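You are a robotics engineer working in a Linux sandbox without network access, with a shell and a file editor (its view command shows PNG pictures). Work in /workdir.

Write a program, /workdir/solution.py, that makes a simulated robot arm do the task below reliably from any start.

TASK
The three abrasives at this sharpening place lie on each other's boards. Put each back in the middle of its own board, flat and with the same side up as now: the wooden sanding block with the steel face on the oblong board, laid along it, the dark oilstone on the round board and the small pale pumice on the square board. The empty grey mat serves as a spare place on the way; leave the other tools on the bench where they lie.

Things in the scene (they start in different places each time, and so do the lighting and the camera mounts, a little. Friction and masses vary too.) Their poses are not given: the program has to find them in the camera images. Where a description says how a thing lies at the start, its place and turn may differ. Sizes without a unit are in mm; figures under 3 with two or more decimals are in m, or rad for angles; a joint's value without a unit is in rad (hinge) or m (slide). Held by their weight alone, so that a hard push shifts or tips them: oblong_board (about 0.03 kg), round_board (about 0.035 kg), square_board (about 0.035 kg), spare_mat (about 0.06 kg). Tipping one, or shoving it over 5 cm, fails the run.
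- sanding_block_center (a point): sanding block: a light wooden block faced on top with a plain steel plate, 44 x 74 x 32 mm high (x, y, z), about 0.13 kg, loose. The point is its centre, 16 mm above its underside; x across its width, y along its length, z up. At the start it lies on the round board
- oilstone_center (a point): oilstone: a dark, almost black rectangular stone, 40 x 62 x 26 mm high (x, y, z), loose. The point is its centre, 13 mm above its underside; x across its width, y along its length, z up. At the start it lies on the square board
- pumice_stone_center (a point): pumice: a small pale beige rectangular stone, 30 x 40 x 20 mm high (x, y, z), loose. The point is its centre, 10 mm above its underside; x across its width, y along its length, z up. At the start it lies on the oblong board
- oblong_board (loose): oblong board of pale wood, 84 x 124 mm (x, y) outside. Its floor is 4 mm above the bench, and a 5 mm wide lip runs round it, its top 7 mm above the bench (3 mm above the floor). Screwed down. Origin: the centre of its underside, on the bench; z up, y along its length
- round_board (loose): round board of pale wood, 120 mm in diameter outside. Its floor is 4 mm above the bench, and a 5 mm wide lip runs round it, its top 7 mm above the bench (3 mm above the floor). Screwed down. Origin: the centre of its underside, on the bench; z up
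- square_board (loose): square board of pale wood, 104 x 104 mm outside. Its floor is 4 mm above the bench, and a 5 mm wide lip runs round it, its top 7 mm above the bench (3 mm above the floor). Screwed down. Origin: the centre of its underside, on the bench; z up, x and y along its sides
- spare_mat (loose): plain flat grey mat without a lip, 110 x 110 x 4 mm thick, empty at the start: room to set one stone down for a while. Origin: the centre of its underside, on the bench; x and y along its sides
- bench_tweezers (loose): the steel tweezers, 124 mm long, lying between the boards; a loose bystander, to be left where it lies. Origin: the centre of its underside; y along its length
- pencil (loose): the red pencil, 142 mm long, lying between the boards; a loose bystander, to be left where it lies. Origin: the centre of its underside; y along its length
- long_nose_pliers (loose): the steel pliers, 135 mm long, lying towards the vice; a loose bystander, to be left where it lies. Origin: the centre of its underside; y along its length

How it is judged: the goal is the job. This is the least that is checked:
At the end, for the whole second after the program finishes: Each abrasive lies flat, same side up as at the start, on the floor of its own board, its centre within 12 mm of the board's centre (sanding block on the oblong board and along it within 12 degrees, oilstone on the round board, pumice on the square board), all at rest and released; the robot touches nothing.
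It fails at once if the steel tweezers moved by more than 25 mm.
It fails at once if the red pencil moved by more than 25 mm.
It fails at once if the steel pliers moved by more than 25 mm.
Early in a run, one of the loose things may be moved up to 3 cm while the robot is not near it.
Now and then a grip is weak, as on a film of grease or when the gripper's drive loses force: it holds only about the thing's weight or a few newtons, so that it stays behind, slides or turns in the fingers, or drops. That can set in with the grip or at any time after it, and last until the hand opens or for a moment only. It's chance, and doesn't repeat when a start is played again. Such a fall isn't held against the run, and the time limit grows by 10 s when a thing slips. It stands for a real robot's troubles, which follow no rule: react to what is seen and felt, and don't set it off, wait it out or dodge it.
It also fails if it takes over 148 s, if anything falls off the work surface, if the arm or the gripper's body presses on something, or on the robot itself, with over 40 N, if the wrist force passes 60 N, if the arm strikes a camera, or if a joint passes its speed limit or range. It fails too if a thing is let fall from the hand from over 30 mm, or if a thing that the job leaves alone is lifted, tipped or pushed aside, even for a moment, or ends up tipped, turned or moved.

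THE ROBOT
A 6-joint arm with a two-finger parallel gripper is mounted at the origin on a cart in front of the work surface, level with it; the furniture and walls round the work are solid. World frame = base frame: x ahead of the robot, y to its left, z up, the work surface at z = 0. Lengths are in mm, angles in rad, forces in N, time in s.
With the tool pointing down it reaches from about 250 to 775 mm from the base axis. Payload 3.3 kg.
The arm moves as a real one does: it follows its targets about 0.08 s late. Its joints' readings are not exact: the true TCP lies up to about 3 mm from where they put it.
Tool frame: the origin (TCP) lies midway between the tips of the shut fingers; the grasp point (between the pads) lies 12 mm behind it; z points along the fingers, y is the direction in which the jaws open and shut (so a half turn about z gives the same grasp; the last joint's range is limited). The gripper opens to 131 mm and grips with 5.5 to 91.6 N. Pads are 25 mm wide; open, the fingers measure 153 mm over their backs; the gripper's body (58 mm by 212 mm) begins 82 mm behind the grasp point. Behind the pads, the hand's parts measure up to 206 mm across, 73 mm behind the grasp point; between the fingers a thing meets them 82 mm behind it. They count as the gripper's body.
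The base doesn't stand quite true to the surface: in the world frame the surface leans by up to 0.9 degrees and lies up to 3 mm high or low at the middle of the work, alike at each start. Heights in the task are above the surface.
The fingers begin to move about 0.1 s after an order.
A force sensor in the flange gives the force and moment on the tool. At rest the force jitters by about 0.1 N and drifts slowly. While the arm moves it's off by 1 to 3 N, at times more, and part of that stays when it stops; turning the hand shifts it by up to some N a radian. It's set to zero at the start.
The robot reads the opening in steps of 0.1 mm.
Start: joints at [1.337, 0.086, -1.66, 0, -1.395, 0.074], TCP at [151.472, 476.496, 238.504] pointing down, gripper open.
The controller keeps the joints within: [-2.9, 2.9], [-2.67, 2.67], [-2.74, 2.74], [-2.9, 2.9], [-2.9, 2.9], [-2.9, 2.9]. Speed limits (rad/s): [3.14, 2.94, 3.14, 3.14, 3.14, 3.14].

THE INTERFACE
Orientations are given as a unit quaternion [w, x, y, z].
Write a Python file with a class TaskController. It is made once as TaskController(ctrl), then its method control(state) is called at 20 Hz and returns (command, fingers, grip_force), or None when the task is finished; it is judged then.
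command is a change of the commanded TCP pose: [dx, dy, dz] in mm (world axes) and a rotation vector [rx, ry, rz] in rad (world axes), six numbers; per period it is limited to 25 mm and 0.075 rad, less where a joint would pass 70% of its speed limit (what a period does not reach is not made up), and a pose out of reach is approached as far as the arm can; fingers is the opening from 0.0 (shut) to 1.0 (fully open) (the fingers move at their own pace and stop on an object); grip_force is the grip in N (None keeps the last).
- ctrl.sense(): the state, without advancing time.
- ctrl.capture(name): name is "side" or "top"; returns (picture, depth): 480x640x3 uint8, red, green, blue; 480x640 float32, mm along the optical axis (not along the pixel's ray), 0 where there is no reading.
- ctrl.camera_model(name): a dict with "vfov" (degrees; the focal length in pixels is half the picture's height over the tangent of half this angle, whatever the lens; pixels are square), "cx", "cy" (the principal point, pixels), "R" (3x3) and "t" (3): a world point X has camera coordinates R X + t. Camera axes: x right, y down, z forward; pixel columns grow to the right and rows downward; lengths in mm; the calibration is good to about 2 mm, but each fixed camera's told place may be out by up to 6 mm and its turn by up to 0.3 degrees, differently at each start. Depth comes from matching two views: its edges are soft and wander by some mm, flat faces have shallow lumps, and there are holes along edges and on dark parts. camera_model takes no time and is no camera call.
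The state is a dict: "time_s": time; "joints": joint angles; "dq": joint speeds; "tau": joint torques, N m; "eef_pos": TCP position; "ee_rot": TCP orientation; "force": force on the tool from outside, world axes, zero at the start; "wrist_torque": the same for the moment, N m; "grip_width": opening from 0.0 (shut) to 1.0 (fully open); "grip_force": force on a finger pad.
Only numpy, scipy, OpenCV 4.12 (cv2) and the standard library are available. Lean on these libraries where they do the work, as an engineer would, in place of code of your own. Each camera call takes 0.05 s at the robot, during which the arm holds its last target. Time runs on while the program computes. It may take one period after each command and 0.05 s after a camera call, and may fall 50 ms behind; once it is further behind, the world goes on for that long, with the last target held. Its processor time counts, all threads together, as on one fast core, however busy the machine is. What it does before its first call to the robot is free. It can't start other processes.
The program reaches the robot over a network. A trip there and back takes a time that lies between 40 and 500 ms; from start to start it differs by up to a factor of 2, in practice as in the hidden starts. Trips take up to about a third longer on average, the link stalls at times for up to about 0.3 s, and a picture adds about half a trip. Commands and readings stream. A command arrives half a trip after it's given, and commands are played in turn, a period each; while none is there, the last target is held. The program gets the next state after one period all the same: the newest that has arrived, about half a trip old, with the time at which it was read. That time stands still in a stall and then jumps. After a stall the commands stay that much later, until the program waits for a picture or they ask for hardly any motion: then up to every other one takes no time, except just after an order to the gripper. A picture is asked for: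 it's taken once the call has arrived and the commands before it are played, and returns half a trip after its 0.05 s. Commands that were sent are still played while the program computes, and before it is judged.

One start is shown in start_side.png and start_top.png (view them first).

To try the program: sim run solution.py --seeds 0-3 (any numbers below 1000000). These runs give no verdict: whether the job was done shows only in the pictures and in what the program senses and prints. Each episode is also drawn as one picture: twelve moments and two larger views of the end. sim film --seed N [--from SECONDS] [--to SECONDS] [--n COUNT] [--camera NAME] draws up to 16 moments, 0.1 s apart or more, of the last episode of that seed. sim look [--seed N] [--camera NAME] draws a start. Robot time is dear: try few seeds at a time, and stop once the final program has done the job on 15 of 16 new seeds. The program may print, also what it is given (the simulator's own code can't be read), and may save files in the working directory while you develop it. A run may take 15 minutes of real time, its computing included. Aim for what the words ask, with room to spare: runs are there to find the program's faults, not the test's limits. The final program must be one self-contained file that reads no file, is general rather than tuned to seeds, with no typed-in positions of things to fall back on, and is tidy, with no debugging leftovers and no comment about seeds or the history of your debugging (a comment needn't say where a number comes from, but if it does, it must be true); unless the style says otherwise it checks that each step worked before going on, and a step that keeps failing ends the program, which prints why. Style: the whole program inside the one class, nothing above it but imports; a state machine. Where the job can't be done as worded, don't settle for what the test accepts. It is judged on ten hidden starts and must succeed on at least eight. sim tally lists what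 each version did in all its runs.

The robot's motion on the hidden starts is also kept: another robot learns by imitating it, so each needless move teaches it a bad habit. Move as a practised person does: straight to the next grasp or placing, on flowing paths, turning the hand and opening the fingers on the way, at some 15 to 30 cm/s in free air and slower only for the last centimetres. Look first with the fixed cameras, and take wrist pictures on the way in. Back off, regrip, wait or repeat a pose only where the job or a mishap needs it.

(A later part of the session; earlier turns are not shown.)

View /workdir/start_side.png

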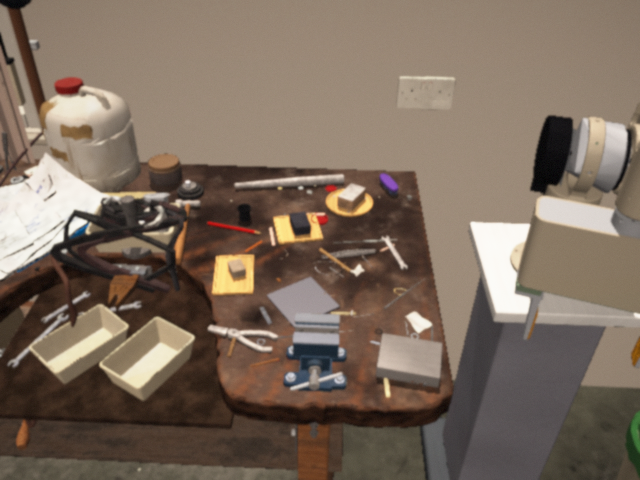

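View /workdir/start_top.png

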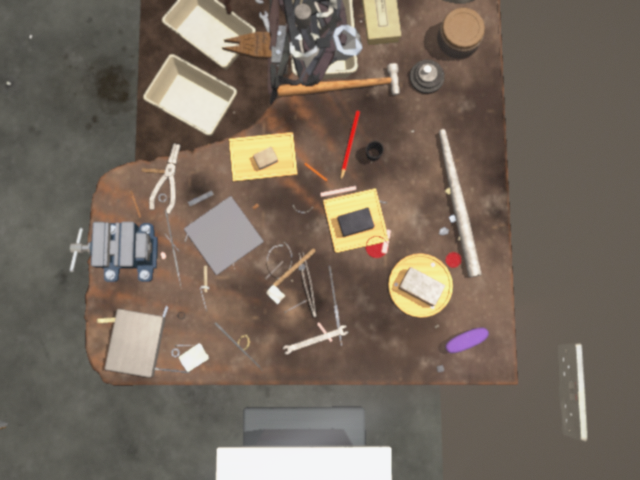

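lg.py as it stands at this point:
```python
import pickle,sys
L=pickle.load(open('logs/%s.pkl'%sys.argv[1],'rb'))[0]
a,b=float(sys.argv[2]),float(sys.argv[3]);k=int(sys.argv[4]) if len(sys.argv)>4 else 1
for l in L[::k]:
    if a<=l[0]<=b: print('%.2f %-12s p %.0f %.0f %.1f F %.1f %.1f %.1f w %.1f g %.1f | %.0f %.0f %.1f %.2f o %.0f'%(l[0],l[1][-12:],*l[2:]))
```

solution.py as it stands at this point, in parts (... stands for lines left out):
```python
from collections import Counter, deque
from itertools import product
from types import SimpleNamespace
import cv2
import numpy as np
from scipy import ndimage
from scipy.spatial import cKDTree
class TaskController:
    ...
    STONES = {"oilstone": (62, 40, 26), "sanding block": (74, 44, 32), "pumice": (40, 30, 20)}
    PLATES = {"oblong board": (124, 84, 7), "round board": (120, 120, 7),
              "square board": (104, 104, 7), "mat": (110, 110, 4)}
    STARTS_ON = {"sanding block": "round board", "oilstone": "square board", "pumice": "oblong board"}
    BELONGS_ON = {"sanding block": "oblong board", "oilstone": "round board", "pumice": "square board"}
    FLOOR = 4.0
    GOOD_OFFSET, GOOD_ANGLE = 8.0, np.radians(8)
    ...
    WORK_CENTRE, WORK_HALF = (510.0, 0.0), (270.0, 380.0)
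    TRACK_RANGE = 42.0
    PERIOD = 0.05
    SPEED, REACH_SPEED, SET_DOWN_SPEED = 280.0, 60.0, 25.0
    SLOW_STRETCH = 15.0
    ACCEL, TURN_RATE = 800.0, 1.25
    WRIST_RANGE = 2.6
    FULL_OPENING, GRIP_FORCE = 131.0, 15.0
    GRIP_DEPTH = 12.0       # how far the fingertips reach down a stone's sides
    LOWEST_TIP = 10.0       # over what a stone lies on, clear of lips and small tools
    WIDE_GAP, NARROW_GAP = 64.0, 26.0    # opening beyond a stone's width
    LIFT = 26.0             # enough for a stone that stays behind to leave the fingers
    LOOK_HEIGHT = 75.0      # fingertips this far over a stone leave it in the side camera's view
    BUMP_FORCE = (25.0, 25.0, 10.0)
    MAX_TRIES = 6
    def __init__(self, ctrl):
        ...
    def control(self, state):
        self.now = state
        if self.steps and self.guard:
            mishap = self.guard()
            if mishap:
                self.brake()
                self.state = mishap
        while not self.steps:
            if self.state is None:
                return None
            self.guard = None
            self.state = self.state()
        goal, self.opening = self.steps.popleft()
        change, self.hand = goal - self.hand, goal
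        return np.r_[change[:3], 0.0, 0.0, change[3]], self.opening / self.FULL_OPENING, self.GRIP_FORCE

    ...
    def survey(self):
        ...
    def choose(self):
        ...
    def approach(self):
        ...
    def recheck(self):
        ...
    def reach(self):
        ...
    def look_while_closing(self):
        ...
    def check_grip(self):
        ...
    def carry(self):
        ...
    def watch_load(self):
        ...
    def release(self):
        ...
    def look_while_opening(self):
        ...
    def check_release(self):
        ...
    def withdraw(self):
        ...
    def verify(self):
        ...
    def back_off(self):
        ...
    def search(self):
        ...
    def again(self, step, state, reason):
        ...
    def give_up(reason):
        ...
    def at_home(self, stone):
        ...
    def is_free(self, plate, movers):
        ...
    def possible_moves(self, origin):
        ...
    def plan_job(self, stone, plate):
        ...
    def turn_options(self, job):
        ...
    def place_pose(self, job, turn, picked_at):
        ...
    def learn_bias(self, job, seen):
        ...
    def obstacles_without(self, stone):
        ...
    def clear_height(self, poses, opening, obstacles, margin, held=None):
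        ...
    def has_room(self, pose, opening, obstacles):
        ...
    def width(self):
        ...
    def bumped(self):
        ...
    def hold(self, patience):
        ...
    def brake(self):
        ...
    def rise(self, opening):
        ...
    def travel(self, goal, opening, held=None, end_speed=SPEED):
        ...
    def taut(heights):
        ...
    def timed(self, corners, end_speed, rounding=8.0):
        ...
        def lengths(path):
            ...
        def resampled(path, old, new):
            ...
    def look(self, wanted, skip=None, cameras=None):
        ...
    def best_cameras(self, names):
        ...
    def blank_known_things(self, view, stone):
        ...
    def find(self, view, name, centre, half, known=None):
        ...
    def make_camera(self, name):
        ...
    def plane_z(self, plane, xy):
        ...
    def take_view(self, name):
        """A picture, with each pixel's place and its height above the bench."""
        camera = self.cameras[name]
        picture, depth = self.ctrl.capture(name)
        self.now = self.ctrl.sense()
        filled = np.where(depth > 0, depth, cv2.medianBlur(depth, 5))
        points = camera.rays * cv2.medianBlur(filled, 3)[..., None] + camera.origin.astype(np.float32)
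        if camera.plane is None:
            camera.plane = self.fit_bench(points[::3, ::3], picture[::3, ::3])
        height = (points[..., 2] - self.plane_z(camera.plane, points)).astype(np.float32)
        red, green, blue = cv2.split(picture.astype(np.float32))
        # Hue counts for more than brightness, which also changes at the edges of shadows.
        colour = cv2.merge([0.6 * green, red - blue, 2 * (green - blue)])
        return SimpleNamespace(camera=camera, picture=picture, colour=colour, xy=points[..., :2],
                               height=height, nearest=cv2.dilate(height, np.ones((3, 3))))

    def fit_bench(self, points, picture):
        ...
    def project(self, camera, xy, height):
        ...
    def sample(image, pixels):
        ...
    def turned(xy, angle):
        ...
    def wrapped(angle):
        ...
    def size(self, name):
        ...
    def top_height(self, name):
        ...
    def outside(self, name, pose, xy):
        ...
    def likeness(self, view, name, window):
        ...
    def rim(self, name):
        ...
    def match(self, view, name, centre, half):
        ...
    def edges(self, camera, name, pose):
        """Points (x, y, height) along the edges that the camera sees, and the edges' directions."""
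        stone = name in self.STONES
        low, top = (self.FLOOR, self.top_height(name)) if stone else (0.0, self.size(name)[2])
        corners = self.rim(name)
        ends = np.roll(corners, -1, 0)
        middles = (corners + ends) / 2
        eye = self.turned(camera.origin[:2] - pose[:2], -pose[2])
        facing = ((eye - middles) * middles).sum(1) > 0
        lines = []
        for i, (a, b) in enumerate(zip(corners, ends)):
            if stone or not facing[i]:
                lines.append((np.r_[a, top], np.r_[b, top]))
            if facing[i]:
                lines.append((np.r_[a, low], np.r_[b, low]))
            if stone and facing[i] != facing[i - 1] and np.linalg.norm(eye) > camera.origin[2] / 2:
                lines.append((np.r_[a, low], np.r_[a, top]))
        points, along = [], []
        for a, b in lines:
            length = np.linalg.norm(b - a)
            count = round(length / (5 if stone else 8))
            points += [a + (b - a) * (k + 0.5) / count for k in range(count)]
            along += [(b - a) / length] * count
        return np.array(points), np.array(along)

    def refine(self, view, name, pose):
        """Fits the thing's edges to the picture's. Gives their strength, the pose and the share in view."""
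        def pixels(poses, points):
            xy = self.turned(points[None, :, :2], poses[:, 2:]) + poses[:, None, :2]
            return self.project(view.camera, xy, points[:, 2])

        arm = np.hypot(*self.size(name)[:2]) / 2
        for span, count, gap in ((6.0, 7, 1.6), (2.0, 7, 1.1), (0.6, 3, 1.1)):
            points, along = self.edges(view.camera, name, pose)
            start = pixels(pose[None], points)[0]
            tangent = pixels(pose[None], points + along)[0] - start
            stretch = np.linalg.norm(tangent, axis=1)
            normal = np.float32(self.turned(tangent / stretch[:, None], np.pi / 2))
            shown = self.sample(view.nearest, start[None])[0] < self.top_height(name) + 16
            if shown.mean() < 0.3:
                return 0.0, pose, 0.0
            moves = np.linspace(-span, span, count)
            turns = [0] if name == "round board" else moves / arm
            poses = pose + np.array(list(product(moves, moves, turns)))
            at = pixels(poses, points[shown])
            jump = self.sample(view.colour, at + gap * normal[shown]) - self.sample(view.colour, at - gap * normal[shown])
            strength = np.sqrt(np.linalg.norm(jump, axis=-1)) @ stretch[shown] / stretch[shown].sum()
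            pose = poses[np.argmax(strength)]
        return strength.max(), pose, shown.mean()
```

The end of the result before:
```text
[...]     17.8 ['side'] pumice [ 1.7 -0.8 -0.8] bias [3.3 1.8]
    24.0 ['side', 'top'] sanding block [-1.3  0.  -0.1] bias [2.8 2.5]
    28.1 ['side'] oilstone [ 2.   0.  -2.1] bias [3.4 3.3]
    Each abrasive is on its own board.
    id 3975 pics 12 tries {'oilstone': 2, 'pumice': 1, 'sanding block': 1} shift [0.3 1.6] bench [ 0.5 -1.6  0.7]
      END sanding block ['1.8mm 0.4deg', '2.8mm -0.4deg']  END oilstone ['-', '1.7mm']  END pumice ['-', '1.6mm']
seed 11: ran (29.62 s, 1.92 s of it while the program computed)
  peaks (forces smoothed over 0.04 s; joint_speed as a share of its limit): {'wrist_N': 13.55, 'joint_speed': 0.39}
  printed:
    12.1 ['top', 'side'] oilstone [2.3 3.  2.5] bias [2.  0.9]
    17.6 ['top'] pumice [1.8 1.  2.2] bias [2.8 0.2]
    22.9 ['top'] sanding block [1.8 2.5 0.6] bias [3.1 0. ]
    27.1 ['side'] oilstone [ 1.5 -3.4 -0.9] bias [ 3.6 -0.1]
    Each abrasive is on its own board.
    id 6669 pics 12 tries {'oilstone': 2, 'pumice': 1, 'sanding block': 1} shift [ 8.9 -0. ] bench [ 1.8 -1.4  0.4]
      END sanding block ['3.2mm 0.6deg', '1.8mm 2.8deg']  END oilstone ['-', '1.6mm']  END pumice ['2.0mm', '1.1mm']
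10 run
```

```bash
cd /workdir; sed -i 's/^                self.brake()$/                self.brake()\n                self.guard = None/' solution.py
cat > ftail.py <<'E'

B2=TaskController
class TaskController(B2):
    def look_while_closing(s):
        s.steps.extend([(s.hand,s.opening)]*18); return lambda: B2.look_while_closing(s)
    def look_while_opening(s):
        s.steps.extend([(s.hand,s.opening)]*18); return lambda: B2.look_while_opening(s)
E
python3 lg.py 16068 7 11.5; echo; python3 lg.py 13724 17.5 21; cat solution.py devtail.py ftail.py > probe4.py;  sim run probe4.py --seeds 7 | grep -v drawn; python3 - <<'E'
import pickle,numpy as np
L=pickle.load(open('/workdir/logs/6050.pkl','rb'))[0]
for i in range(2,len(L)-2):
    if max(np.linalg.norm(np.subtract(L[j][5:8],L[j-1][5:8])) for j in range(i-1,i+3))>5.5 or L[i][7]>4: l=L[i];print('%.2f %-12s p %.0f %.0f %.1f F %.1f %.1f %.1f w %.1f g %.1f | %.0f %.0f %.1f %.2f o %.0f'%(l[0],l[1][-12:],*l[2:]))
E
```

```text
7.01 release      p 672 -132 19.1 F -0.9 0.2 0.2 w 40.0 g 14.9 | 672 -132 21.4 2.09 o 0
7.03 release      p 672 -132 19.1 F -1.2 0.2 0.1 w 40.0 g 14.9 | 672 -132 25.3 2.09 o 0
7.08 release      p 672 -132 19.1 F -1.0 0.1 0.2 w 40.0 g 14.9 | 672 -132 31.2 2.09 o 0
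7.14 release      p 672 -132 19.1 F -1.2 0.3 0.3 w 39.9 g 5.1 | 671 -131 37.4 2.09 o 0
7.22 release      p 672 -132 19.1 F -0.7 0.4 0.2 w 39.9 g 3.0 | 670 -129 41.8 2.08 o 0
7.28 release      p 672 -132 19.1 F -0.9 0.4 0.0 w 39.9 g 3.0 | 668 -125 44.1 2.06 o 0
7.32 release      p 672 -132 19.1 F -0.9 0.4 -0.0 w 39.9 g 3.0 | 665 -118 44.9 2.03 o 0
7.32 release      p 672 -132 19.1 F -0.9 0.4 -0.0 w 39.9 g 3.0 | 660 -111 45.1 2.00 o 0
7.42 release      p 672 -132 19.1 F -0.8 0.3 -0.4 w 39.9 g 3.0 | 655 -101 45.2 1.96 o 0
7.47 release      p 671 -132 20.1 F 1.1 0.6 -1.7 w 39.9 g 3.0 | 649 -90 45.3 1.91 o 0
7.53 release      p 669 -131 23.2 F 0.4 0.2 -3.0 w 39.9 g 2.9 | 642 -79 45.4 1.85 o 0
7.55 release      p 668 -131 25.8 F -0.7 -0.1 -2.9 w 39.9 g 3.0 | 634 -67 45.6 1.80 o 0
7.60 back_off     p 668 -131 32.0 F -1.0 -0.3 -0.2 w 32.8 g 0.0 | 629 -58 45.6 1.75 o 0
7.67 back_off     p 669 -130 40.4 F -1.1 -2.1 1.1 w 8.8 g 0.0 | 626 -54 45.6 1.73 o 0
7.72 back_off     p 669 -126 46.1 F 1.2 -2.8 1.3 w 2.6 g 0.0 | 624 -51 45.6 1.72 o 0
7.78 search       p 666 -120 48.0 F -0.6 -3.1 0.5 w 0.9 g 0.0 | 624 -51 46.1 1.72 o 104
7.83 search       p 661 -112 48.0 F -0.5 -2.8 0.6 w 0.5 g 0.0 | 624 -51 48.0 1.72 o 104
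7.87 search       p 656 -104 47.5 F -0.5 -2.5 0.8 w 0.5 g 0.0 | 624 -51 51.9 1.72 o 104
7.92 search       p 649 -93 46.9 F -1.0 -0.5 0.8 w 0.5 g 0.0 | 624 -51 57.8 1.72 o 104
7.95 search       p 644 -85 46.8 F -0.9 0.1 0.7 w 0.5 g 0.0 | 624 -51 65.7 1.72 o 104
8.00 search       p 637 -73 46.9 F -1.5 0.5 -0.2 w 0.5 g 0.0 | 624 -51 75.3 1.72 o 104
8.07 search       p 628 -61 47.6 F -1.3 2.1 -0.3 w 0.5 g 0.0 | 624 -51 84.9 1.72 o 104
8.12 search       p 625 -55 48.4 F -1.5 1.1 0.3 w 0.5 g 0.0 | 624 -51 92.7 1.72 o 104
8.18 search       p 624 -53 48.9 F -0.9 0.5 -0.8 w 0.5 g 0.0 | 624 -51 98.6 1.72 o 104
8.22 search       p 624 -53 49.1 F -0.5 -0.5 -1.3 w 3.1 g 0.0 | 624 -51 102.5 1.72 o 104
8.26 search       p 624 -52 49.2 F -0.9 0.3 -0.7 w 8.4 g 0.0 | 624 -51 104.5 1.72 o 104
8.31 search       p 624 -52 50.6 F -0.1 -0.1 -1.9 w 18.5 g 0.0 | 624 -51 105.0 1.72 o 104
8.35 hile_closing p 623 -52 53.9 F 0.1 0.1 -2.1 w 27.7 g 0.0 | 625 -52 104.8 1.72 o 104
8.98 hile_closing p 625 -51 106.6 F -0.1 0.0 -0.6 w 103.9 g 0.0 | 625 -53 103.9 1.73 o 104
9.03 hile_closing p 625 -51 106.6 F -0.4 0.4 -0.9 w 104.1 g 0.0 | 627 -56 102.1 1.74 o 104
9.07 hile_closing p 625 -51 106.6 F -0.3 0.4 -0.6 w 104.1 g 0.0 | 630 -61 99.5 1.76 o 104
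9.11 hile_closing p 625 -51 106.6 F -0.5 0.5 -0.6 w 104.1 g 0.0 | 633 -67 96.0 1.78 o 104
9.15 hile_closing p 625 -51 106.6 F -0.5 0.0 -0.5 w 104.1 g 0.0 | 637 -74 91.6 1.81 o 104
9.18 hile_closing p 625 -51 106.6 F -0.5 0.1 -0.7 w 104.1 g 0.0 | 642 -83 86.4 1.84 o 104
9.28 hile_closing p 625 -51 106.6 F -0.3 0.1 -0.0 w 104.1 g 0.0 | 648 -93 80.3 1.88 o 104
9.34 hile_closing p 625 -51 105.7 F -1.4 0.0 -0.0 w 104.1 g 0.0 | 654 -104 74.0 1.92 o 104
9.38 hile_closing p 625 -52 104.6 F -1.7 1.1 -0.3 w 104.1 g 0.0 | 659 -114 68.0 1.96 o 104
9.43 hile_closing p 626 -54 102.7 F -2.1 1.6 0.5 w 104.1 g 0.0 | 664 -123 62.2 1.99 o 104
9.49 hile_closing p 629 -59 99.5 F -0.8 0.3 0.9 w 104.1 g 0.0 | 668 -129 56.2 2.01 o 104
9.54 hile_closing p 632 -65 96.0 F -1.1 0.9 0.9 w 104.1 g 0.0 | 670 -133 49.3 2.03 o 104
9.59 hile_closing p 636 -72 91.8 F -1.9 0.7 1.5 w 104.1 g 0.0 | 671 -135 42.4 2.04 o 104
9.64 hile_closing p 641 -81 86.6 F -0.6 0.3 0.3 w 104.1 g 0.0 | 671 -136 36.9 2.04 o 104
9.69 hile_closing p 645 -89 81.5 F -0.1 -1.2 0.3 w 104.1 g 0.0 | 671 -136 33.1 2.04 o 104
9.74 hile_closing p 648 -95 77.1 F -0.9 1.0 1.1 w 104.1 g 0.0 | 671 -136 30.0 2.04 o 104
9.79 hile_closing p 653 -104 72.3 F -2.2 1.6 0.5 w 104.1 g 0.0 | 671 -136 27.1 2.04 o 104
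9.84 hile_closing p 659 -113 66.8 F -0.4 -1.3 0.5 w 104.1 g 0.0 | 671 -136 24.1 2.04 o 104
9.87 hile_closing p 662 -118 63.8 F 0.1 -0.3 0.7 w 104.1 g 0.0 | 671 -136 21.2 2.04 o 104
9.92 hile_closing p 666 -125 57.2 F 0.5 -0.9 0.8 w 104.1 g 0.0 | 671 -136 19.4 2.04 o 104
9.97 hile_closing p 669 -130 48.8 F 0.4 -1.5 -1.2 w 104.1 g 0.0 | 671 -136 18.9 2.04 o 104
10.02 hile_closing p 669 -132 42.8 F -1.2 0.1 -2.1 w 104.1 g 0.0 | 671 -136 18.9 2.04 o 0
10.07 check_grip   p 670 -133 37.4 F -0.5 0.7 -1.7 w 104.1 g 0.0 | 671 -136 18.9 2.04 o 0
10.75 check_grip   p 671 -136 19.5 F -0.8 0.2 -0.4 w 44.0 g 0.0 | 671 -136 18.9 2.04 o 0
10.83 release      p 671 -136 19.5 F -1.0 0.6 -0.1 w 40.4 g 14.7 | 671 -136 19.4 2.04 o 0
10.88 release      p 671 -136 19.5 F -1.0 0.4 -0.3 w 40.4 g 14.7 | 671 -136 21.4 2.04 o 0
10.92 release      p 671 -136 19.5 F -1.1 0.3 -0.3 w 40.4 g 14.7 | 671 -136 25.4 2.04 o 0
10.97 release      p 671 -136 19.5 F -1.0 0.5 -0.2 w 40.4 g 14.7 | 671 -136 31.2 2.04 o 0
11.03 release      p 671 -136 19.5 F -1.1 0.6 -0.1 w 40.4 g 14.7 | 671 -135 37.5 2.04 o 0
11.06 release      p 671 -136 19.5 F -1.2 0.6 -0.1 w 40.4 g 14.7 | 670 -133 41.9 2.03 o 0
11.08 release      p 671 -136 19.5 F -0.8 0.6 -0.3 w 40.4 g 14.7 | 667 -129 44.1 2.01 o 0
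11.16 release      p 671 -136 19.5 F -1.0 0.5 -0.2 w 40.4 g 14.7 | 664 -122 44.9 1.98 o 0
11.21 release      p 671 -136 19.5 F -0.8 0.5 -0.3 w 40.4 g 14.7 | 660 -114 45.1 1.95 o 0
11.26 release      p 671 -136 19.5 F -0.9 0.4 -0.1 w 40.4 g 14.7 | 655 -105 45.2 1.91 o 0
11.32 release      p 671 -136 19.6 F -0.7 0.1 -2.6 w 40.4 g 14.7 | 648 -94 45.3 1.86 o 0
11.38 release      p 670 -136 21.1 F 0.1 0.6 -3.1 w 40.4 g 14.7 | 641 -82 45.4 1.80 o 0
11.43 release      p 668 -135 25.1 F -1.1 0.2 -3.8 w 40.4 g 14.7 | 634 -70 45.6 1.75 o 0
11.48 release      p 667 -135 32.5 F -2.7 -0.3 -3.1 w 40.4 g 14.7 | 626 -58 45.7 1.70 o 0

17.60 release      p 432 -196 27.9 F 4.2 6.6 0.5 w 43.8 g 15.0 | 432 -197 28.3 -1.90 o 0
17.60 release      p 432 -196 27.9 F 4.2 6.6 0.5 w 43.8 g 15.0 | 432 -197 30.3 -1.90 o 0
17.60 release      p 432 -196 27.9 F 4.2 6.6 0.5 w 43.8 g 15.0 | 432 -197 34.3 -1.90 o 0
17.75 release      p 432 -196 27.9 F 4.3 6.1 0.4 w 43.9 g 6.9 | 432 -197 40.2 -1.90 o 0
17.81 release      p 432 -196 27.8 F 4.4 6.3 0.8 w 43.9 g 6.8 | 432 -196 46.5 -1.90 o 0
17.86 release      p 432 -196 27.8 F 4.7 6.2 0.7 w 43.9 g 6.8 | 434 -193 50.8 -1.90 o 0
17.90 release      p 432 -196 27.8 F 4.7 6.2 1.0 w 43.9 g 6.8 | 436 -189 52.9 -1.89 o 0
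17.95 release      p 432 -196 27.7 F 4.7 5.9 0.9 w 43.9 g 6.8 | 439 -183 53.6 -1.87 o 0
18.01 release      p 431 -196 27.8 F 3.7 6.6 -0.6 w 43.9 g 6.8 | 444 -175 53.7 -1.85 o 0
18.06 release      p 432 -197 28.6 F 5.0 6.4 -1.9 w 43.9 g 6.8 | 449 -165 53.7 -1.83 o 0
18.11 release      p 431 -196 30.6 F 5.4 5.6 -1.0 w 43.9 g 6.8 | 456 -153 53.6 -1.80 o 0
18.16 release      p 429 -196 34.7 F 4.7 5.9 -2.4 w 43.8 g 6.8 | 463 -141 53.6 -1.77 o 0
18.20 back_off     p 428 -195 39.6 F 2.9 5.4 -1.0 w 34.9 g 0.0 | 468 -132 53.6 -1.75 o 0
18.25 back_off     p 430 -195 46.2 F 2.9 4.5 0.6 w 13.7 g 0.0 | 470 -127 53.6 -1.74 o 0
18.30 back_off     p 433 -193 51.8 F 4.1 4.2 2.0 w 4.8 g 0.0 | 471 -125 53.6 -1.74 o 0
18.35 search       p 437 -189 55.0 F 2.6 4.6 2.4 w 1.6 g 0.0 | 471 -125 54.0 -1.74 o 108
18.40 search       p 442 -182 56.4 F 4.8 4.6 1.2 w 0.6 g 0.0 | 471 -125 55.9 -1.74 o 108
18.43 search       p 445 -176 57.0 F 4.1 3.2 0.1 w 0.5 g 0.0 | 471 -125 59.7 -1.74 o 108
18.51 search       p 454 -160 57.5 F 2.1 5.0 1.1 w 0.5 g 0.0 | 471 -125 65.4 -1.74 o 108
18.56 search       p 460 -148 57.4 F 4.6 6.3 1.2 w 0.5 g 0.0 | 471 -125 73.0 -1.74 o 108
18.61 search       p 466 -138 57.3 F 5.6 8.8 0.6 w 0.5 g 0.0 | 471 -125 82.3 -1.74 o 108
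18.66 search       p 471 -130 57.1 F 6.2 8.1 -0.5 w 0.5 g 0.0 | 471 -125 91.5 -1.74 o 108
18.70 search       p 472 -127 56.9 F 5.1 8.1 -0.0 w 0.5 g 0.0 | 471 -125 99.1 -1.74 o 108
18.75 search       p 473 -125 56.5 F 4.3 7.1 -0.3 w 0.5 g 0.0 | 471 -125 104.8 -1.74 o 108
18.81 search       p 472 -125 56.7 F 4.3 6.2 -0.3 w 5.5 g 0.0 | 471 -125 108.6 -1.74 o 108
18.85 search       p 471 -125 57.3 F 3.8 6.7 -1.2 w 13.2 g 0.0 | 471 -125 110.5 -1.74 o 108
18.90 search       p 469 -125 60.2 F 3.7 6.4 -2.2 w 23.9 g 0.0 | 471 -125 111.0 -1.74 o 108
18.93 hile_closing p 469 -124 62.7 F 3.1 7.2 -2.3 w 29.6 g 0.0 | 471 -125 110.8 -1.74 o 108
19.54 hile_closing p 472 -125 112.0 F 3.8 6.5 0.1 w 108.0 g 0.0 | 471 -127 109.8 -1.74 o 108
19.59 hile_closing p 472 -125 112.0 F 3.8 6.6 -0.2 w 108.0 g 0.0 | 469 -130 107.9 -1.75 o 108
19.64 hile_closing p 472 -125 112.0 F 3.9 6.6 -0.1 w 108.0 g 0.0 | 467 -134 105.0 -1.75 o 108
19.69 hile_closing p 472 -125 112.0 F 3.6 6.7 -0.1 w 108.0 g 0.0 | 464 -140 101.2 -1.76 o 108
19.74 hile_closing p 472 -125 112.0 F 3.5 6.7 -0.1 w 108.0 g 0.0 | 460 -147 96.4 -1.77 o 108
19.79 hile_closing p 472 -125 112.0 F 3.6 6.4 -0.1 w 108.0 g 0.0 | 456 -156 90.6 -1.79 o 108
19.84 hile_closing p 472 -125 112.0 F 3.6 7.2 0.1 w 108.0 g 0.0 | 451 -166 84.1 -1.80 o 108
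19.89 hile_closing p 472 -126 112.0 F 3.9 7.6 1.3 w 108.0 g 0.0 | 446 -176 77.4 -1.82 o 108
19.94 hile_closing p 470 -128 111.1 F 3.9 7.9 0.7 w 108.0 g 0.0 | 442 -184 70.9 -1.83 o 108
19.98 hile_closing p 469 -132 109.5 F 4.7 7.8 0.7 w 108.0 g 0.0 | 439 -190 64.2 -1.84 o 108
20.03 hile_closing p 467 -137 106.2 F 3.5 7.0 1.1 w 108.0 g 0.0 | 437 -193 57.0 -1.85 o 108
20.09 hile_closing p 463 -142 101.8 F 4.4 9.0 2.5 w 108.0 g 0.0 | 436 -195 50.3 -1.85 o 108
20.14 hile_closing p 460 -149 96.9 F 4.0 8.6 1.0 w 108.0 g 0.0 | 436 -195 45.2 -1.85 o 108
20.18 hile_closing p 457 -155 93.0 F 4.3 7.7 0.6 w 108.0 g 0.0 | 436 -196 41.6 -1.85 o 108
20.23 hile_closing p 452 -165 86.5 F 4.7 7.5 -0.5 w 108.0 g 0.0 | 436 -196 38.7 -1.85 o 108
20.29 hile_closing p 445 -178 77.3 F 3.5 6.0 1.5 w 108.0 g 0.0 | 436 -196 35.7 -1.85 o 108
20.34 hile_closing p 441 -186 70.5 F 3.7 3.6 0.5 w 108.0 g 0.0 | 436 -196 32.8 -1.85 o 108
20.39 hile_closing p 438 -191 63.6 F 2.9 3.4 0.5 w 108.0 g 0.0 | 436 -196 30.1 -1.85 o 108
20.44 hile_closing p 436 -195 56.7 F 1.7 6.1 -0.4 w 108.0 g 0.0 | 436 -196 28.3 -1.85 o 108
20.48 hile_closing p 435 -196 52.2 F 2.6 5.4 -0.9 w 108.0 g 0.0 | 436 -196 27.8 -1.85 o 108
20.52 hile_closing p 435 -196 46.4 F 3.1 6.1 -1.5 w 108.0 g 0.0 | 436 -196 27.8 -1.85 o 0
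20.52 check_grip   p 435 -196 46.4 F 3.1 6.1 -1.5 w 108.0 g 0.0 | 436 -196 27.8 -1.85 o 0
seed 7: ran (34.58 s, 2.19 s of it while the program computed)
  peaks (forces smoothed over 0.04 s; joint_speed as a share of its limit): {'wrist_N': 27.61, 'joint_speed': 0.27}
  printed:
    13.3 ['top', 'side'] oilstone [ 3.5 10.5  2.3] bias [5.2 5.4]
    19.7 ['side'] pumice [-1.3  0.7 -1.5] bias [4.6 5.6]
    26.8 ['side'] sanding block [ 1.2 -0.7 -2.1] bias [5.3 5.2]
    Each abrasive is on its own board.
    id 6050 pics 14 tries {'oilstone': 2, 'pumice': 1, 'sanding block': 1} shift [-0.2  2.8] bench [ 3.  -1.2  0.4]
      END sanding block ['1.7mm 1.7deg', '0.7mm -1.4deg']  END oilstone ['-', '8.7mm']  END pumice ['2.1mm', '2.8mm']
1 run
12.28 <lambda>     p 435 -185 17.8 F -1.3 -2.3 1.6 w 29.8 g 15.0 | 435 -186 17.2 -1.21 o 0
12.33 release      p 435 -185 17.8 F -1.2 -2.3 1.7 w 29.8 g 15.0 | 435 -186 17.7 -1.21 o 0
13.36 release      p 435 -185 17.8 F -2.0 -1.5 7.2 w 29.8 g 15.0 | 435 -186 19.6 -1.21 o 0
13.38 release      p 435 -185 17.8 F -1.8 -1.7 7.1 w 29.8 g 15.0 | 435 -186 23.5 -1.21 o 0
13.45 release      p 435 -185 17.8 F -1.9 -1.8 7.4 w 29.8 g 15.0 | 435 -186 29.2 -1.21 o 0
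13.50 release      p 435 -185 17.8 F -1.7 -1.5 7.4 w 29.8 g 15.0 | 435 -185 35.5 -1.21 o 0
13.55 release      p 435 -185 17.8 F -1.9 -1.7 7.3 w 29.8 g 15.0 | 436 -182 39.9 -1.21 o 0
13.60 release      p 435 -185 17.8 F -1.8 -1.8 7.5 w 29.8 g 15.0 | 436 -178 42.2 -1.21 o 0
13.65 release      p 435 -185 17.8 F -1.8 -1.8 7.2 w 29.8 g 15.0 | 438 -171 43.1 -1.21 o 0
13.70 release      p 435 -185 18.2 F -0.6 -3.1 -1.7 w 29.8 g 15.0 | 439 -162 43.3 -1.21 o 0
13.72 release      p 434 -185 18.7 F -1.5 -3.0 -2.5 w 29.8 g 15.0 | 441 -151 43.3 -1.21 o 0
19.34 release      p 623 151 26.9 F -2.6 -1.5 4.7 w 43.8 g 15.0 | 622 150 26.7 -1.63 o 0
19.85 release      p 623 151 26.9 F -2.9 -1.8 5.6 w 43.8 g 15.0 | 622 150 28.7 -1.63 o 0
19.90 release      p 623 151 26.9 F -2.8 -1.8 5.6 w 43.8 g 15.0 | 622 150 32.6 -1.63 o 0
19.95 release      p 623 151 26.9 F -3.0 -1.6 5.7 w 43.8 g 15.0 | 622 150 38.4 -1.63 o 0
20.00 release      p 623 151 26.9 F -2.8 -1.7 5.7 w 43.8 g 15.0 | 622 149 44.7 -1.63 o 0
20.04 release      p 623 151 26.9 F -2.7 -1.7 5.5 w 43.8 g 15.0 | 621 147 49.4 -1.63 o 0
20.10 release      p 623 151 26.9 F -2.9 -1.7 5.6 w 43.8 g 15.0 | 618 143 51.9 -1.62 o 0
20.15 release      p 623 151 26.9 F -2.8 -1.4 5.7 w 43.8 g 15.0 | 614 136 53.1 -1.62 o 0
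20.18 release      p 622 151 26.9 F 0.0 -1.3 0.2 w 43.8 g 15.0 | 610 128 53.9 -1.61 o 0
20.23 release      p 621 150 28.1 F -1.5 -0.3 -2.5 w 43.8 g 15.0 | 604 118 54.6 -1.60 o 0
22.60 <lambda>     p 420 -202 31.5 F -2.4 -2.6 -0.6 w 43.8 g 15.0 | 419 -202 27.6 -1.27 o 70
22.63 <lambda>     p 420 -202 30.6 F -1.5 -2.1 -0.8 w 43.8 g 15.0 | 419 -202 27.6 -1.27 o 70
22.70 <lambda>     p 419 -202 29.3 F -5.6 -1.8 12.8 w 43.8 g 15.0 | 419 -202 27.6 -1.27 o 70
22.72 <lambda>     p 419 -202 29.1 F -6.0 -1.7 21.1 w 43.8 g 15.1 | 419 -202 27.6 -1.27 o 70
22.77 <lambda>     p 419 -202 29.1 F -5.3 0.8 28.5 w 43.8 g 15.1 | 419 -202 27.6 -1.27 o 70
22.84 <lambda>     p 419 -202 29.0 F 1.9 -3.8 2.9 w 44.2 g 0.1 | 419 -202 27.6 -1.27 o 70
22.90 <lambda>     p 420 -202 28.5 F -2.4 -2.0 -0.5 w 51.7 g 0.0 | 419 -202 27.6 -1.27 o 70
22.94 <lambda>     p 420 -202 28.3 F -2.7 -2.3 0.2 w 60.0 g 0.0 | 419 -202 27.6 -1.27 o 70
```

```bash
cd /workdir; cat > ov.py <<'E'
import pickle,sys,numpy as np,cv2
from solution import TaskController as T
np.set_printoptions(precision=1,suppress=True,linewidth=200)
L,V,M=pickle.load(open('logs/%s.pkl'%sys.argv[1],'rb'))
class C:
    def camera_model(s,n): return M[n]
    def capture(s,n): return s.p
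    def sense(s): return None
c=C();t=T(c);names=sys.argv[2].split(',');tiles=[]
for i,(n,tm,p,P,h) in enumerate(V):
    c.p=p;v=t.take_view(n)
    if i==1:
        g=[];
        for k in V[2][3]:
            a,b=t.find(v0,k,V[2][3][k][:2],42),t.find(v,k,V[2][3][k][:2],42)
            if a is not None and b is not None: g.append((b-a)[:2])
        t.cameras['top'].shift=np.median(g,0)/2;t.cameras['side'].shift=-np.median(g,0)/2
    if i==0: v0=v
    if i<2 or i<len(V)-int(sys.argv[3]): continue
    c0=t.project(v.camera,P[names[0]][:2],10).astype(int)-45
    im=cv2.resize(v.picture[c0[1]:c0[1]+90,c0[0]:c0[0]+90,::-1],None,fx=5,fy=5,interpolation=cv2.INTER_CUBIC)
    for k in names:
        sc,p0=t.match(v,k,P[k][:2],42);q=t.find(v,k,P[k][:2],42,P[k]);print(i,n,round(tm,1),k,'%.2f'%sc,P[k],p0,q,t.refine(v,k,p0)[::2])
        if q is None: continue
        pts,_=t.edges(v.camera,k,q)
        for u in t.project(v.camera,t.turned(pts[:,:2],q[2])+q[:2],pts[:,2]): cv2.circle(im,tuple(int(x) for x in np.round((u-c0+.5)*5-.5)),1,(0,0,255),-1)
    tiles.append(im)
tiles+=[tiles[0]*0]*(-len(tiles)%4)
cv2.imwrite('a.png',np.vstack([np.hstack(tiles[i:i+4]) for i in range(0,len(tiles),4)]))
E
python3 ov.py 6050 "oilstone,round board" 12
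```

View /workdir/a.png

```text
4 side 9.5 oilstone 0.59 [ 543.8 -107.1    1.9] [553.1 -93.9   2.3] [545.1 -93.9   2.2] (np.float32(4.1690893), np.float64(0.9428571428571428))
4 side 9.5 round board 0.71 [634.1 155.    0. ] [633.4 151.4   0. ] [633.4 152.8   0. ] (np.float32(11.153142), np.float64(0.8541666666666666))
5 top 12.3 oilstone 0.43 [ 543.8 -107.1    1.9] [ 546.6 -100.4    1.9] None (np.float32(6.2518477), np.float64(0.55))
5 top 12.3 round board 0.76 [634.1 155.    0. ] [634.1 154.4   0. ] [634.1 154.4   0. ] (np.float32(11.067994), np.float64(1.0))
6 side 12.8 oilstone 0.74 [ 543.8 -107.1    1.9] [543.9 -98.5   1.9] [547.3 -96.5   2. ] (np.float32(5.8705664), np.float64(1.0))
6 side 12.8 round board 0.70 [634.1 155.    0. ] [633.4 151.4   0. ] [633.4 152.8   0. ] (np.float32(11.273152), np.float64(0.8333333333333334))
7 side 16.5 oilstone 0.16 [547.3 -96.5   2. ] [ 591.8 -142.     1.7] None (0.0, 0.0)
7 side 16.5 round board 0.69 [634.1 155.    0. ] [633.4 151.4   0. ] [633.4 153.4   0. ] (np.float32(10.9181385), np.float64(0.8541666666666666))
8 side 19.3 oilstone 0.22 [547.3 -96.5   2. ] [ 538.9 -145.2    1.9] None (0.0, 0.0)
8 side 19.3 round board 0.40 [634.1 155.    0. ] [633.4 151.4   0. ] None (np.float32(8.553642), np.float64(0.7708333333333334))
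9 top 23.4 oilstone 0.70 [547.3 -96.5   2. ] [ 546.6 -100.4    1.9] [545.3 -98.5   2. ] (np.float32(6.2222686), np.float64(0.85))
9 top 23.4 round board 0.95 [634.1 155.    0. ] [634.1 154.4   0. ] [634.1 154.4   0. ] (np.float32(11.064819), np.float64(1.0))
10 side 26.4 oilstone 0.61 [547.3 -96.5   2. ] [543.9 -98.5   1.2] None (np.float32(3.8810182), np.float64(0.9))
10 side 26.4 round board 0.96 [634.1 155.    0. ] [633.4 151.4   0. ] [633.4 153.4   0. ] (np.float32(11.181293), np.float64(1.0))
11 side 30.8 oilstone 0.68 [634.1 155.    2. ] [631.8 158.9   1.9] None (np.float32(7.500236), np.float64(0.8428571428571429))
11 side 30.8 round board 0.47 [634.1 155.    0. ] [633.4 151.4   0. ] [634.  154.1   0. ] (np.float32(8.884729), np.float64(1.0))
12 top 31.1 oilstone 0.23 [634.1 155.    2. ] [601.5 118.6   0.3] None (0.0, 0.0)
12 top 31.1 round board 0.34 [634.1 155.    0. ] [624.4 148.8   0. ] None (np.float32(10.153537), np.float64(0.4583333333333333))
13 side 31.5 oilstone 0.77 [634.1 155.    2. ] [631.8 158.9   1.9] [631.4 160.9   1.9] (np.float32(7.556264), np.float64(0.9428571428571428))
13 side 31.5 round board 0.48 [634.1 155.    0. ] [633.4 151.4   0. ] [633.4 154.1   0. ] (np.float32(8.903989), np.float64(1.0))
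14 side 32.1 oilstone 0.74 [631.7 160.3   1.9] [631.8 158.9   1.9] [631.1 162.3   1.9] (np.float32(7.2924976), np.float64(1.0))
14 side 32.1 round board 0.47 [634.1 155.    0. ] [633.4 151.4   0. ] [634.  154.1   0. ] (np.float32(8.86262), np.float64(1.0))
15 top 32.5 oilstone 0.24 [631.7 160.3   1.9] [599.6 118.6   0.3] None (0.0, 0.0)
15 top 32.5 round board 0.33 [634.1 155.    0. ] [624.4 148.8   0. ] None (np.float32(10.275704), np.float64(0.4166666666666667))
```

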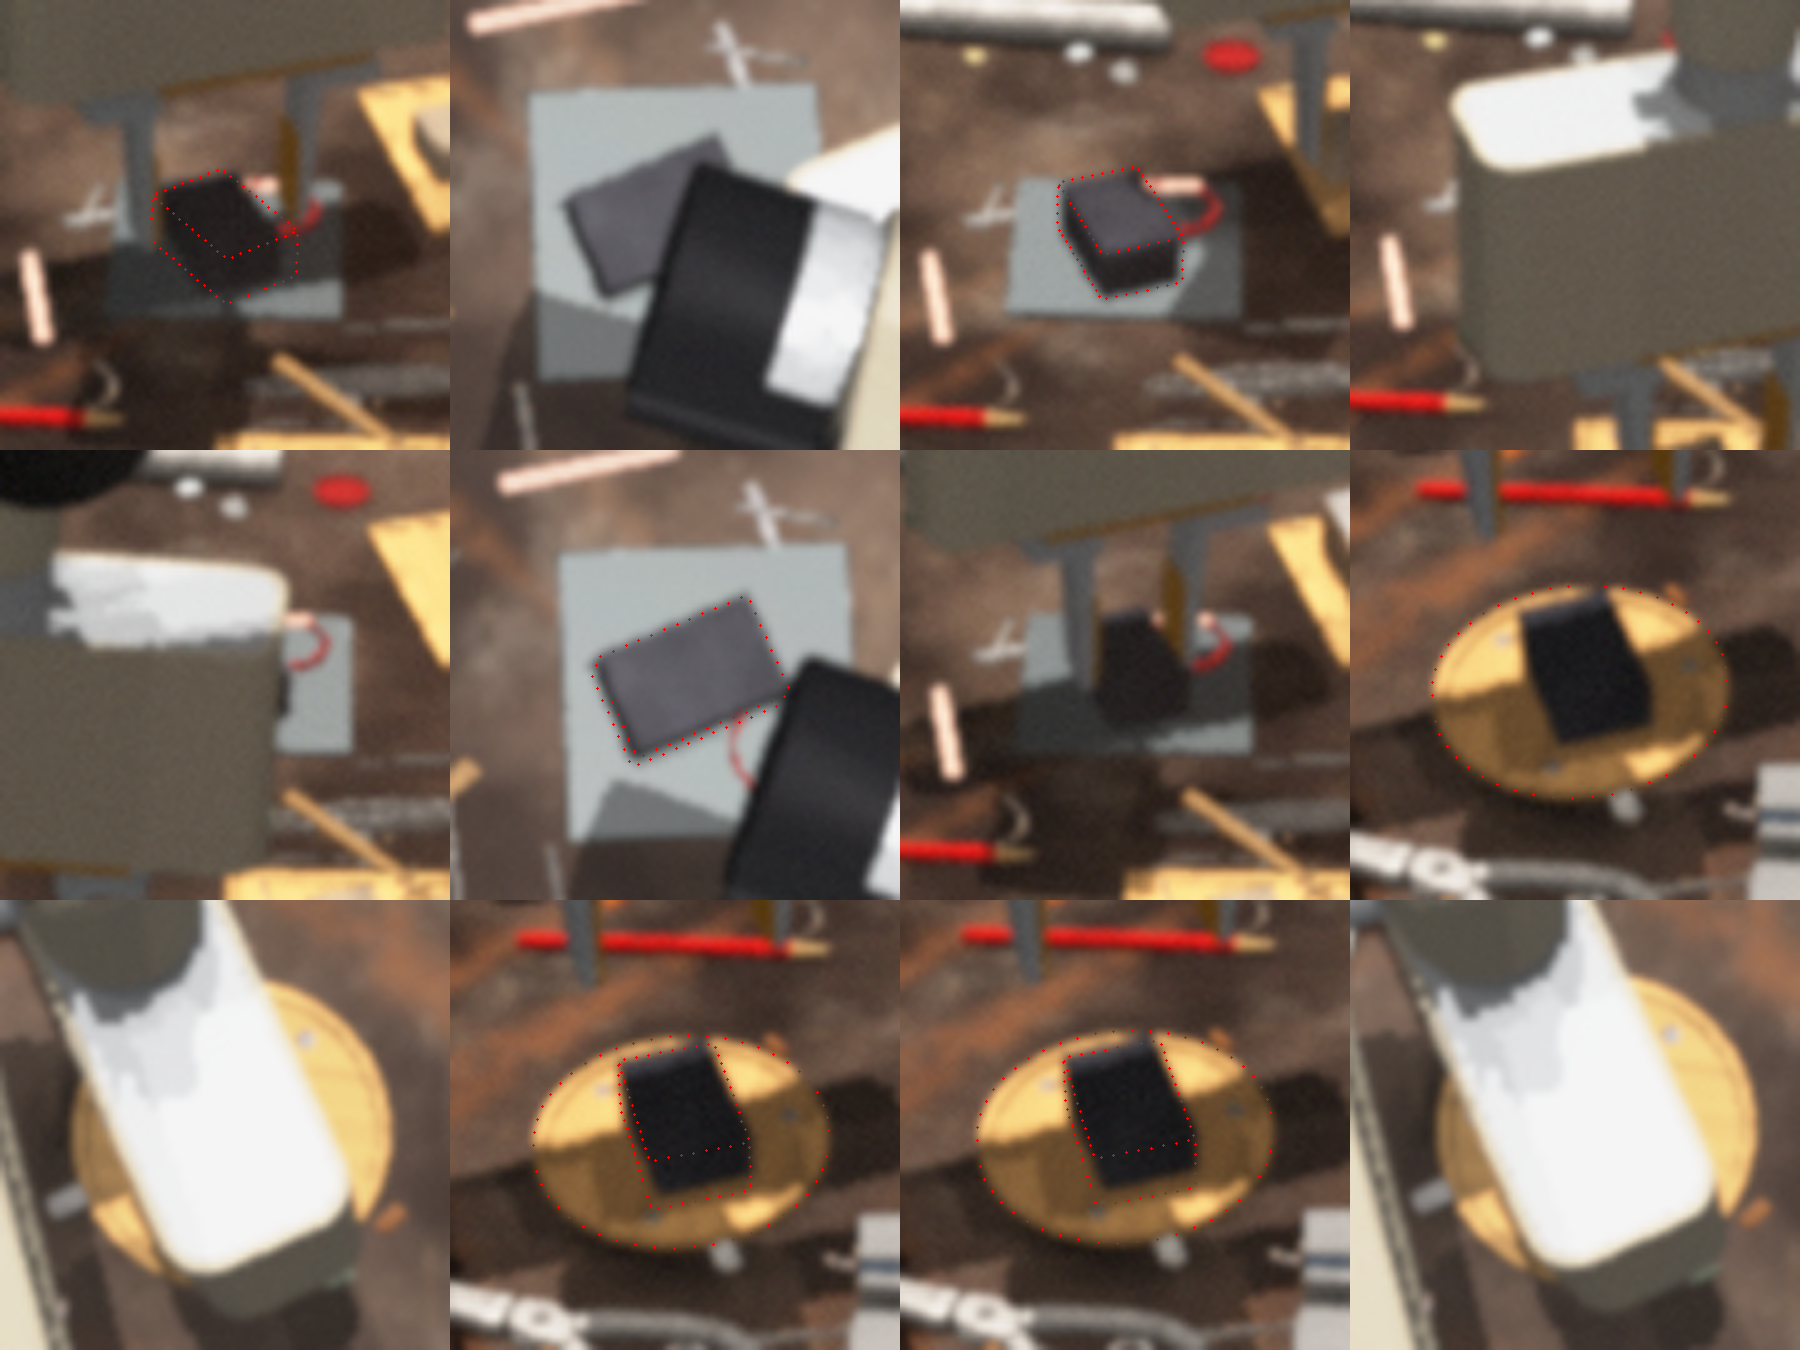

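```bash
cd /workdir; python3 - <<'E'
s=open('solution.py').read()
def R(a,b):
    global s
    assert s.count(a)==1,(s.count(a),a)
    s=s.replace(a,b)
R("filled = np.where(depth > 0, depth, cv2.medianBlur(depth, 5))","""around = cv2.blur(depth, (9, 9)) / np.maximum(cv2.blur(np.float32(depth > 0), (9, 9)), 1e-3)
        filled = np.where(depth > 0, depth, around)""")
R("red, green, blue = cv2.split(picture.astype(np.float32))\n        # Hue","red, green, blue = cv2.split(cv2.LUT(picture, np.linspace(0, 1, 256, dtype=np.float32) ** GAM))\n        # Hue")
R("np.sqrt(np.linalg.norm(jump, axis=-1))","np.linalg.norm(jump, axis=-1) ** POW")
R("(2.0, 7, 1.1), (0.6, 3, 1.1)","(2.0, 7, GAP), (0.6, 3, GAP)")
R("\n\nclass Task","\nGAM=1;POW=.5;GAP=1.1\n\nclass Task")
open('solution.py','w').write(s)
E
cat > ev.py <<'E'
import pickle,sys,glob,numpy as np,cv2,solution
from multiprocessing import Pool
from solution import TaskController as T
np.set_printoptions(precision=1,suppress=True,linewidth=200)
def one(a):
    f,par=a;solution.GAM,solution.POW,solution.GAP=par
    L,V,M=pickle.load(open(f,'rb'))
    class C:
        def camera_model(s,n): return M[n]
        def capture(s,n): return s.p
        def sense(s): return None
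    c=C();t=T(c);obs=[]
    for i,(n,tm,p,P,h) in enumerate(V):
        c.p=p;v=t.take_view(n);P=P or V[2][3]
        if i==0: v0=v
        if i==1:
            g=[]
            for k in T.PLATES:
                a,b=t.find(v0,k,P[k][:2],42),t.find(v,k,P[k][:2],42)
                if a is not None and b is not None: g.append((b-a)[:2])
            sh=np.mean(g,0)
        for k in T.STONES:
            if h is not None and h[2]<60 and np.linalg.norm(h[:2]-P[k][:2])<40: continue
            q=t.find(v,k,P[k][:2],42,P[k])
            if q is not None:
                if n=='side': q[:2]-=sh
                obs.append((k,n,q))
    E=[]
    for k,n,q in obs:
        ref=[r for kk,nn,r in obs if kk==k and nn=='top' and np.linalg.norm((r-q)[:2])<25 and r is not q]
        if ref: e=q-ref[0];e[2]=np.degrees(t.wrapped(e[2]));E.append((k,n,e))
    return E
for par in eval(sys.argv[1]):
    with Pool(4) as p: E=sum(p.map(one,[(f,par) for f in glob.glob('logs/*.pkl')]),[])
    print(par)
    for n in('top','side'):
      for k in T.STONES:
        e=np.array([x[2] for x in E if x[:2]==(k,n)]);print('  %4s %14s'%(n,k),len(e),e.mean(0),e.std(0),abs(e).max(0))
E
python3 ev.py "[(1,.5,1.1),(2.2,.5,1.1),(2.2,.3,1.1),(2.2,.3,1.5),(1.6,.4,1.4)]"
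```

```text
(1, 0.5, 1.1)
   top       oilstone 30 [-0. -0.  0.] [0.1 0.2 0.3] [0.6 0.6 0.8]
   top  sanding block 60 [0. 0. 0.] [0.2 0.2 0.3] [0.5 0.7 0.7]
   top         pumice 65 [ 0. -0. -0.] [0.5 0.3 0.8] [2.3 0.8 1.5]
  side       oilstone 36 [1.2 0.1 0.2] [1.3 2.1 2.4] [3.8 4.4 4.8]
  side  sanding block 65 [0.1 1.3 0.7] [1.  1.1 1.7] [4.7 3.6 3.8]
  side         pumice 58 [ 1.   0.4 -0.7] [1.1 1.9 2.9] [3.6 7.1 6.1]
(2.2, 0.5, 1.1)
   top       oilstone 30 [-0.  -0.  -0.1] [0.2 0.3 0.2] [0.4 0.4 0.8]
   top  sanding block 60 [0.  0.1 0. ] [0.2 0.5 0.3] [1.3 2.7 0.9]
   top         pumice 65 [ 0.  -0.1 -0.2] [0.7 0.6 1.7] [ 2.7  4.9 12.8]
  side       oilstone 36 [ 1.1  2.  -0.1] [1.3 2.2 1.2] [4.  5.9 3.1]
  side  sanding block 65 [0.4 3.  0.3] [1.2 1.9 1.1] [ 4.5 13.   2.9]
  side         pumice 58 [ 1.7  1.8 -1.6] [ 1.8  2.2 12. ] [ 7.9  5.9 90. ]
(2.2, 0.3, 1.1)
   top       oilstone 30 [0. 0. 0.] [0.6 0.6 0.4] [1.9 1.9 1.1]
   top  sanding block 60 [ 0.  0. -0.] [0.3 0.5 0.4] [1.8 2.7 0.9]
   top         pumice 65 [0.  0.  0.1] [0.6 0.2 0.8] [2.7 0.5 1.5]
  side       oilstone 36 [ 1.3  1.9 -0. ] [1.3 2.1 1.2] [4.  5.9 4.1]
  side  sanding block 65 [0.3 2.8 0.2] [1.1 1.3 1.1] [4.5 5.5 2.9]
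  side         pumice 59 [1.6 1.8 2.3] [ 1.7  2.2 14.9] [ 6.1  7.1 83.9]
(2.2, 0.3, 1.5)
   top       oilstone 30 [-0.  0.  0.] [0.2 0.2 0.5] [0.5 0.3 1. ]
   top  sanding block 60 [0.  0.1 0.1] [0.3 0.5 0.4] [1.5 2.8 1.6]
   top         pumice 65 [ 0. -0.  0.] [0.1 0.2 0.8] [0.4 0.5 1.5]
  side       oilstone 36 [1.6 2.2 0.2] [1.3 2.2 1.4] [4.5 6.3 3.1]
  side  sanding block 65 [0.6 3.  0.2] [1.  1.4 1. ] [5.8 5.5 2.8]
  side         pumice 59 [1.7 1.8 3.7] [ 2.   2.7 17.7] [ 7.2  8.2 83.9]
(1.6, 0.4, 1.4)
   top       oilstone 30 [-0.  -0.  -0.1] [0.2 0.2 0.5] [0.4 0.3 0.9]
   top  sanding block 60 [0.  0.1 0. ] [0.3 0.4 0.4] [1.3 2.  0.9]
   top         pumice 65 [0.  0.  0.1] [0.7 0.3 0.7] [2.7 1.1 2.2]
  side       oilstone 36 [ 1.4  1.3 -0.1] [1.1 2.  1.2] [4.  5.3 3. ]
  side  sanding block 65 [0.3 2.2 0.5] [1.  1.3 1.3] [4.9 4.9 2.8]
  side         pumice 59 [1.5 1.1 0.8] [ 1.4  2.4 10.9] [ 6.1  7.  82.5]
```

```bash
cd /workdir; python3 - <<'E'
s=open('solution.py').read()
s=s.replace("np.linspace(0, 1, 256, dtype=np.float32) ** GAM","np.linspace(0, 1, 256, dtype=np.float32)")
s=s.replace("""        corners = self.rim(name)
        ends""","""        corners = self.rim(name)
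        if name in GAM:
            corners = corners - GAM[name] * np.sign(corners)
            low, top = low + GAM[name] / 2, top - GAM[name]
        ends""")
open('solution.py','w').write(s)
E
python3 ev.py "[({},.5,1.6),({'oilstone':1,'pumice':.7},.5,1.1),({'oilstone':1,'pumice':.7,'sanding block':.7},.5,1.4),({'oilstone':1.6,'pumice':1.2},.5,1.2)]"
```

```text
({}, 0.5, 1.6)
   top       oilstone 30 [-0.  -0.   0.1] [0.2 0.2 0.4] [0.4 0.3 0.9]
   top  sanding block 60 [0. 0. 0.] [0.2 0.2 0.4] [0.6 0.6 0.9]
   top         pumice 65 [-0. -0.  0.] [0.3 0.3 0.7] [0.6 0.8 1.5]
  side       oilstone 36 [1.3 0.2 0.3] [1.3 2.  1.8] [4.3 5.4 4.1]
  side  sanding block 65 [0.2 1.3 0.5] [1.  1.1 1.5] [4.7 3.2 2.9]
  side         pumice 58 [ 1.1  0.5 -0.6] [1.2 2.3 2.3] [3.6 6.5 6. ]
({'oilstone': 1, 'pumice': 0.7}, 0.5, 1.1)
   top       oilstone 30 [-0.   0.1  0. ] [0.8 0.7 0.5] [2.9 2.3 1.3]
   top  sanding block 60 [0. 0. 0.] [0.2 0.2 0.3] [0.5 0.7 0.7]
   top         pumice 65 [-0. -0. -0.] [0.3 0.2 0.8] [1.7 0.5 1.5]
  side       oilstone 36 [ 1.   0.6 -0.3] [1.1 2.  1.1] [2.5 4.8 2.7]
  side  sanding block 65 [0.1 1.3 0.7] [1.  1.1 1.7] [4.7 3.6 3.8]
  side         pumice 59 [ 0.7  0.6 -0.3] [1.  1.5 1.5] [2.  6.1 4.9]
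({'oilstone': 1, 'pumice': 0.7, 'sanding block': 0.7}, 0.5, 1.4)
   top       oilstone 30 [-0.  0. -0.] [0.7 0.6 0.3] [2.8 2.2 0.8]
   top  sanding block 60 [-0.  0.  0.] [0.1 0.2 0.2] [0.3 0.5 0.9]
   top         pumice 65 [ 0. -0. -0.] [0.4 0.2 0.8] [1.4 0.6 2.4]
  side       oilstone 36 [ 1.1  0.7 -0.5] [1.1 2.  1.5] [3.1 5.  3.7]
  side  sanding block 65 [0.1 1.3 0.2] [1.  1.2 1.2] [4.5 3.1 2.7]
  side         pumice 59 [ 1.   0.6 -0.3] [1.1 1.9 1.5] [3.6 7.1 3.9]
({'oilstone': 1.6, 'pumice': 1.2}, 0.5, 1.2)
   top       oilstone 30 [-0.1 -0.1  0. ] [0.5 0.8 0.6] [1.3 2.5 1.1]
   top  sanding block 60 [ 0.  0. -0.] [0.2 0.3 0.3] [0.5 0.7 0.9]
   top         pumice 65 [ 0.  0. -0.] [0.2 0.2 0.7] [0.6 0.5 1.5]
  side       oilstone 36 [ 1.3  0.8 -0.5] [1.5 2.1 1.3] [4.6 5.1 3.2]
  side  sanding block 65 [0.  1.3 0.6] [1.  1.1 1.5] [4.7 3.7 2.9]
  side         pumice 59 [ 0.8  0.8 -0.1] [0.9 1.  1.9] [2.9 2.9 6. ]
```

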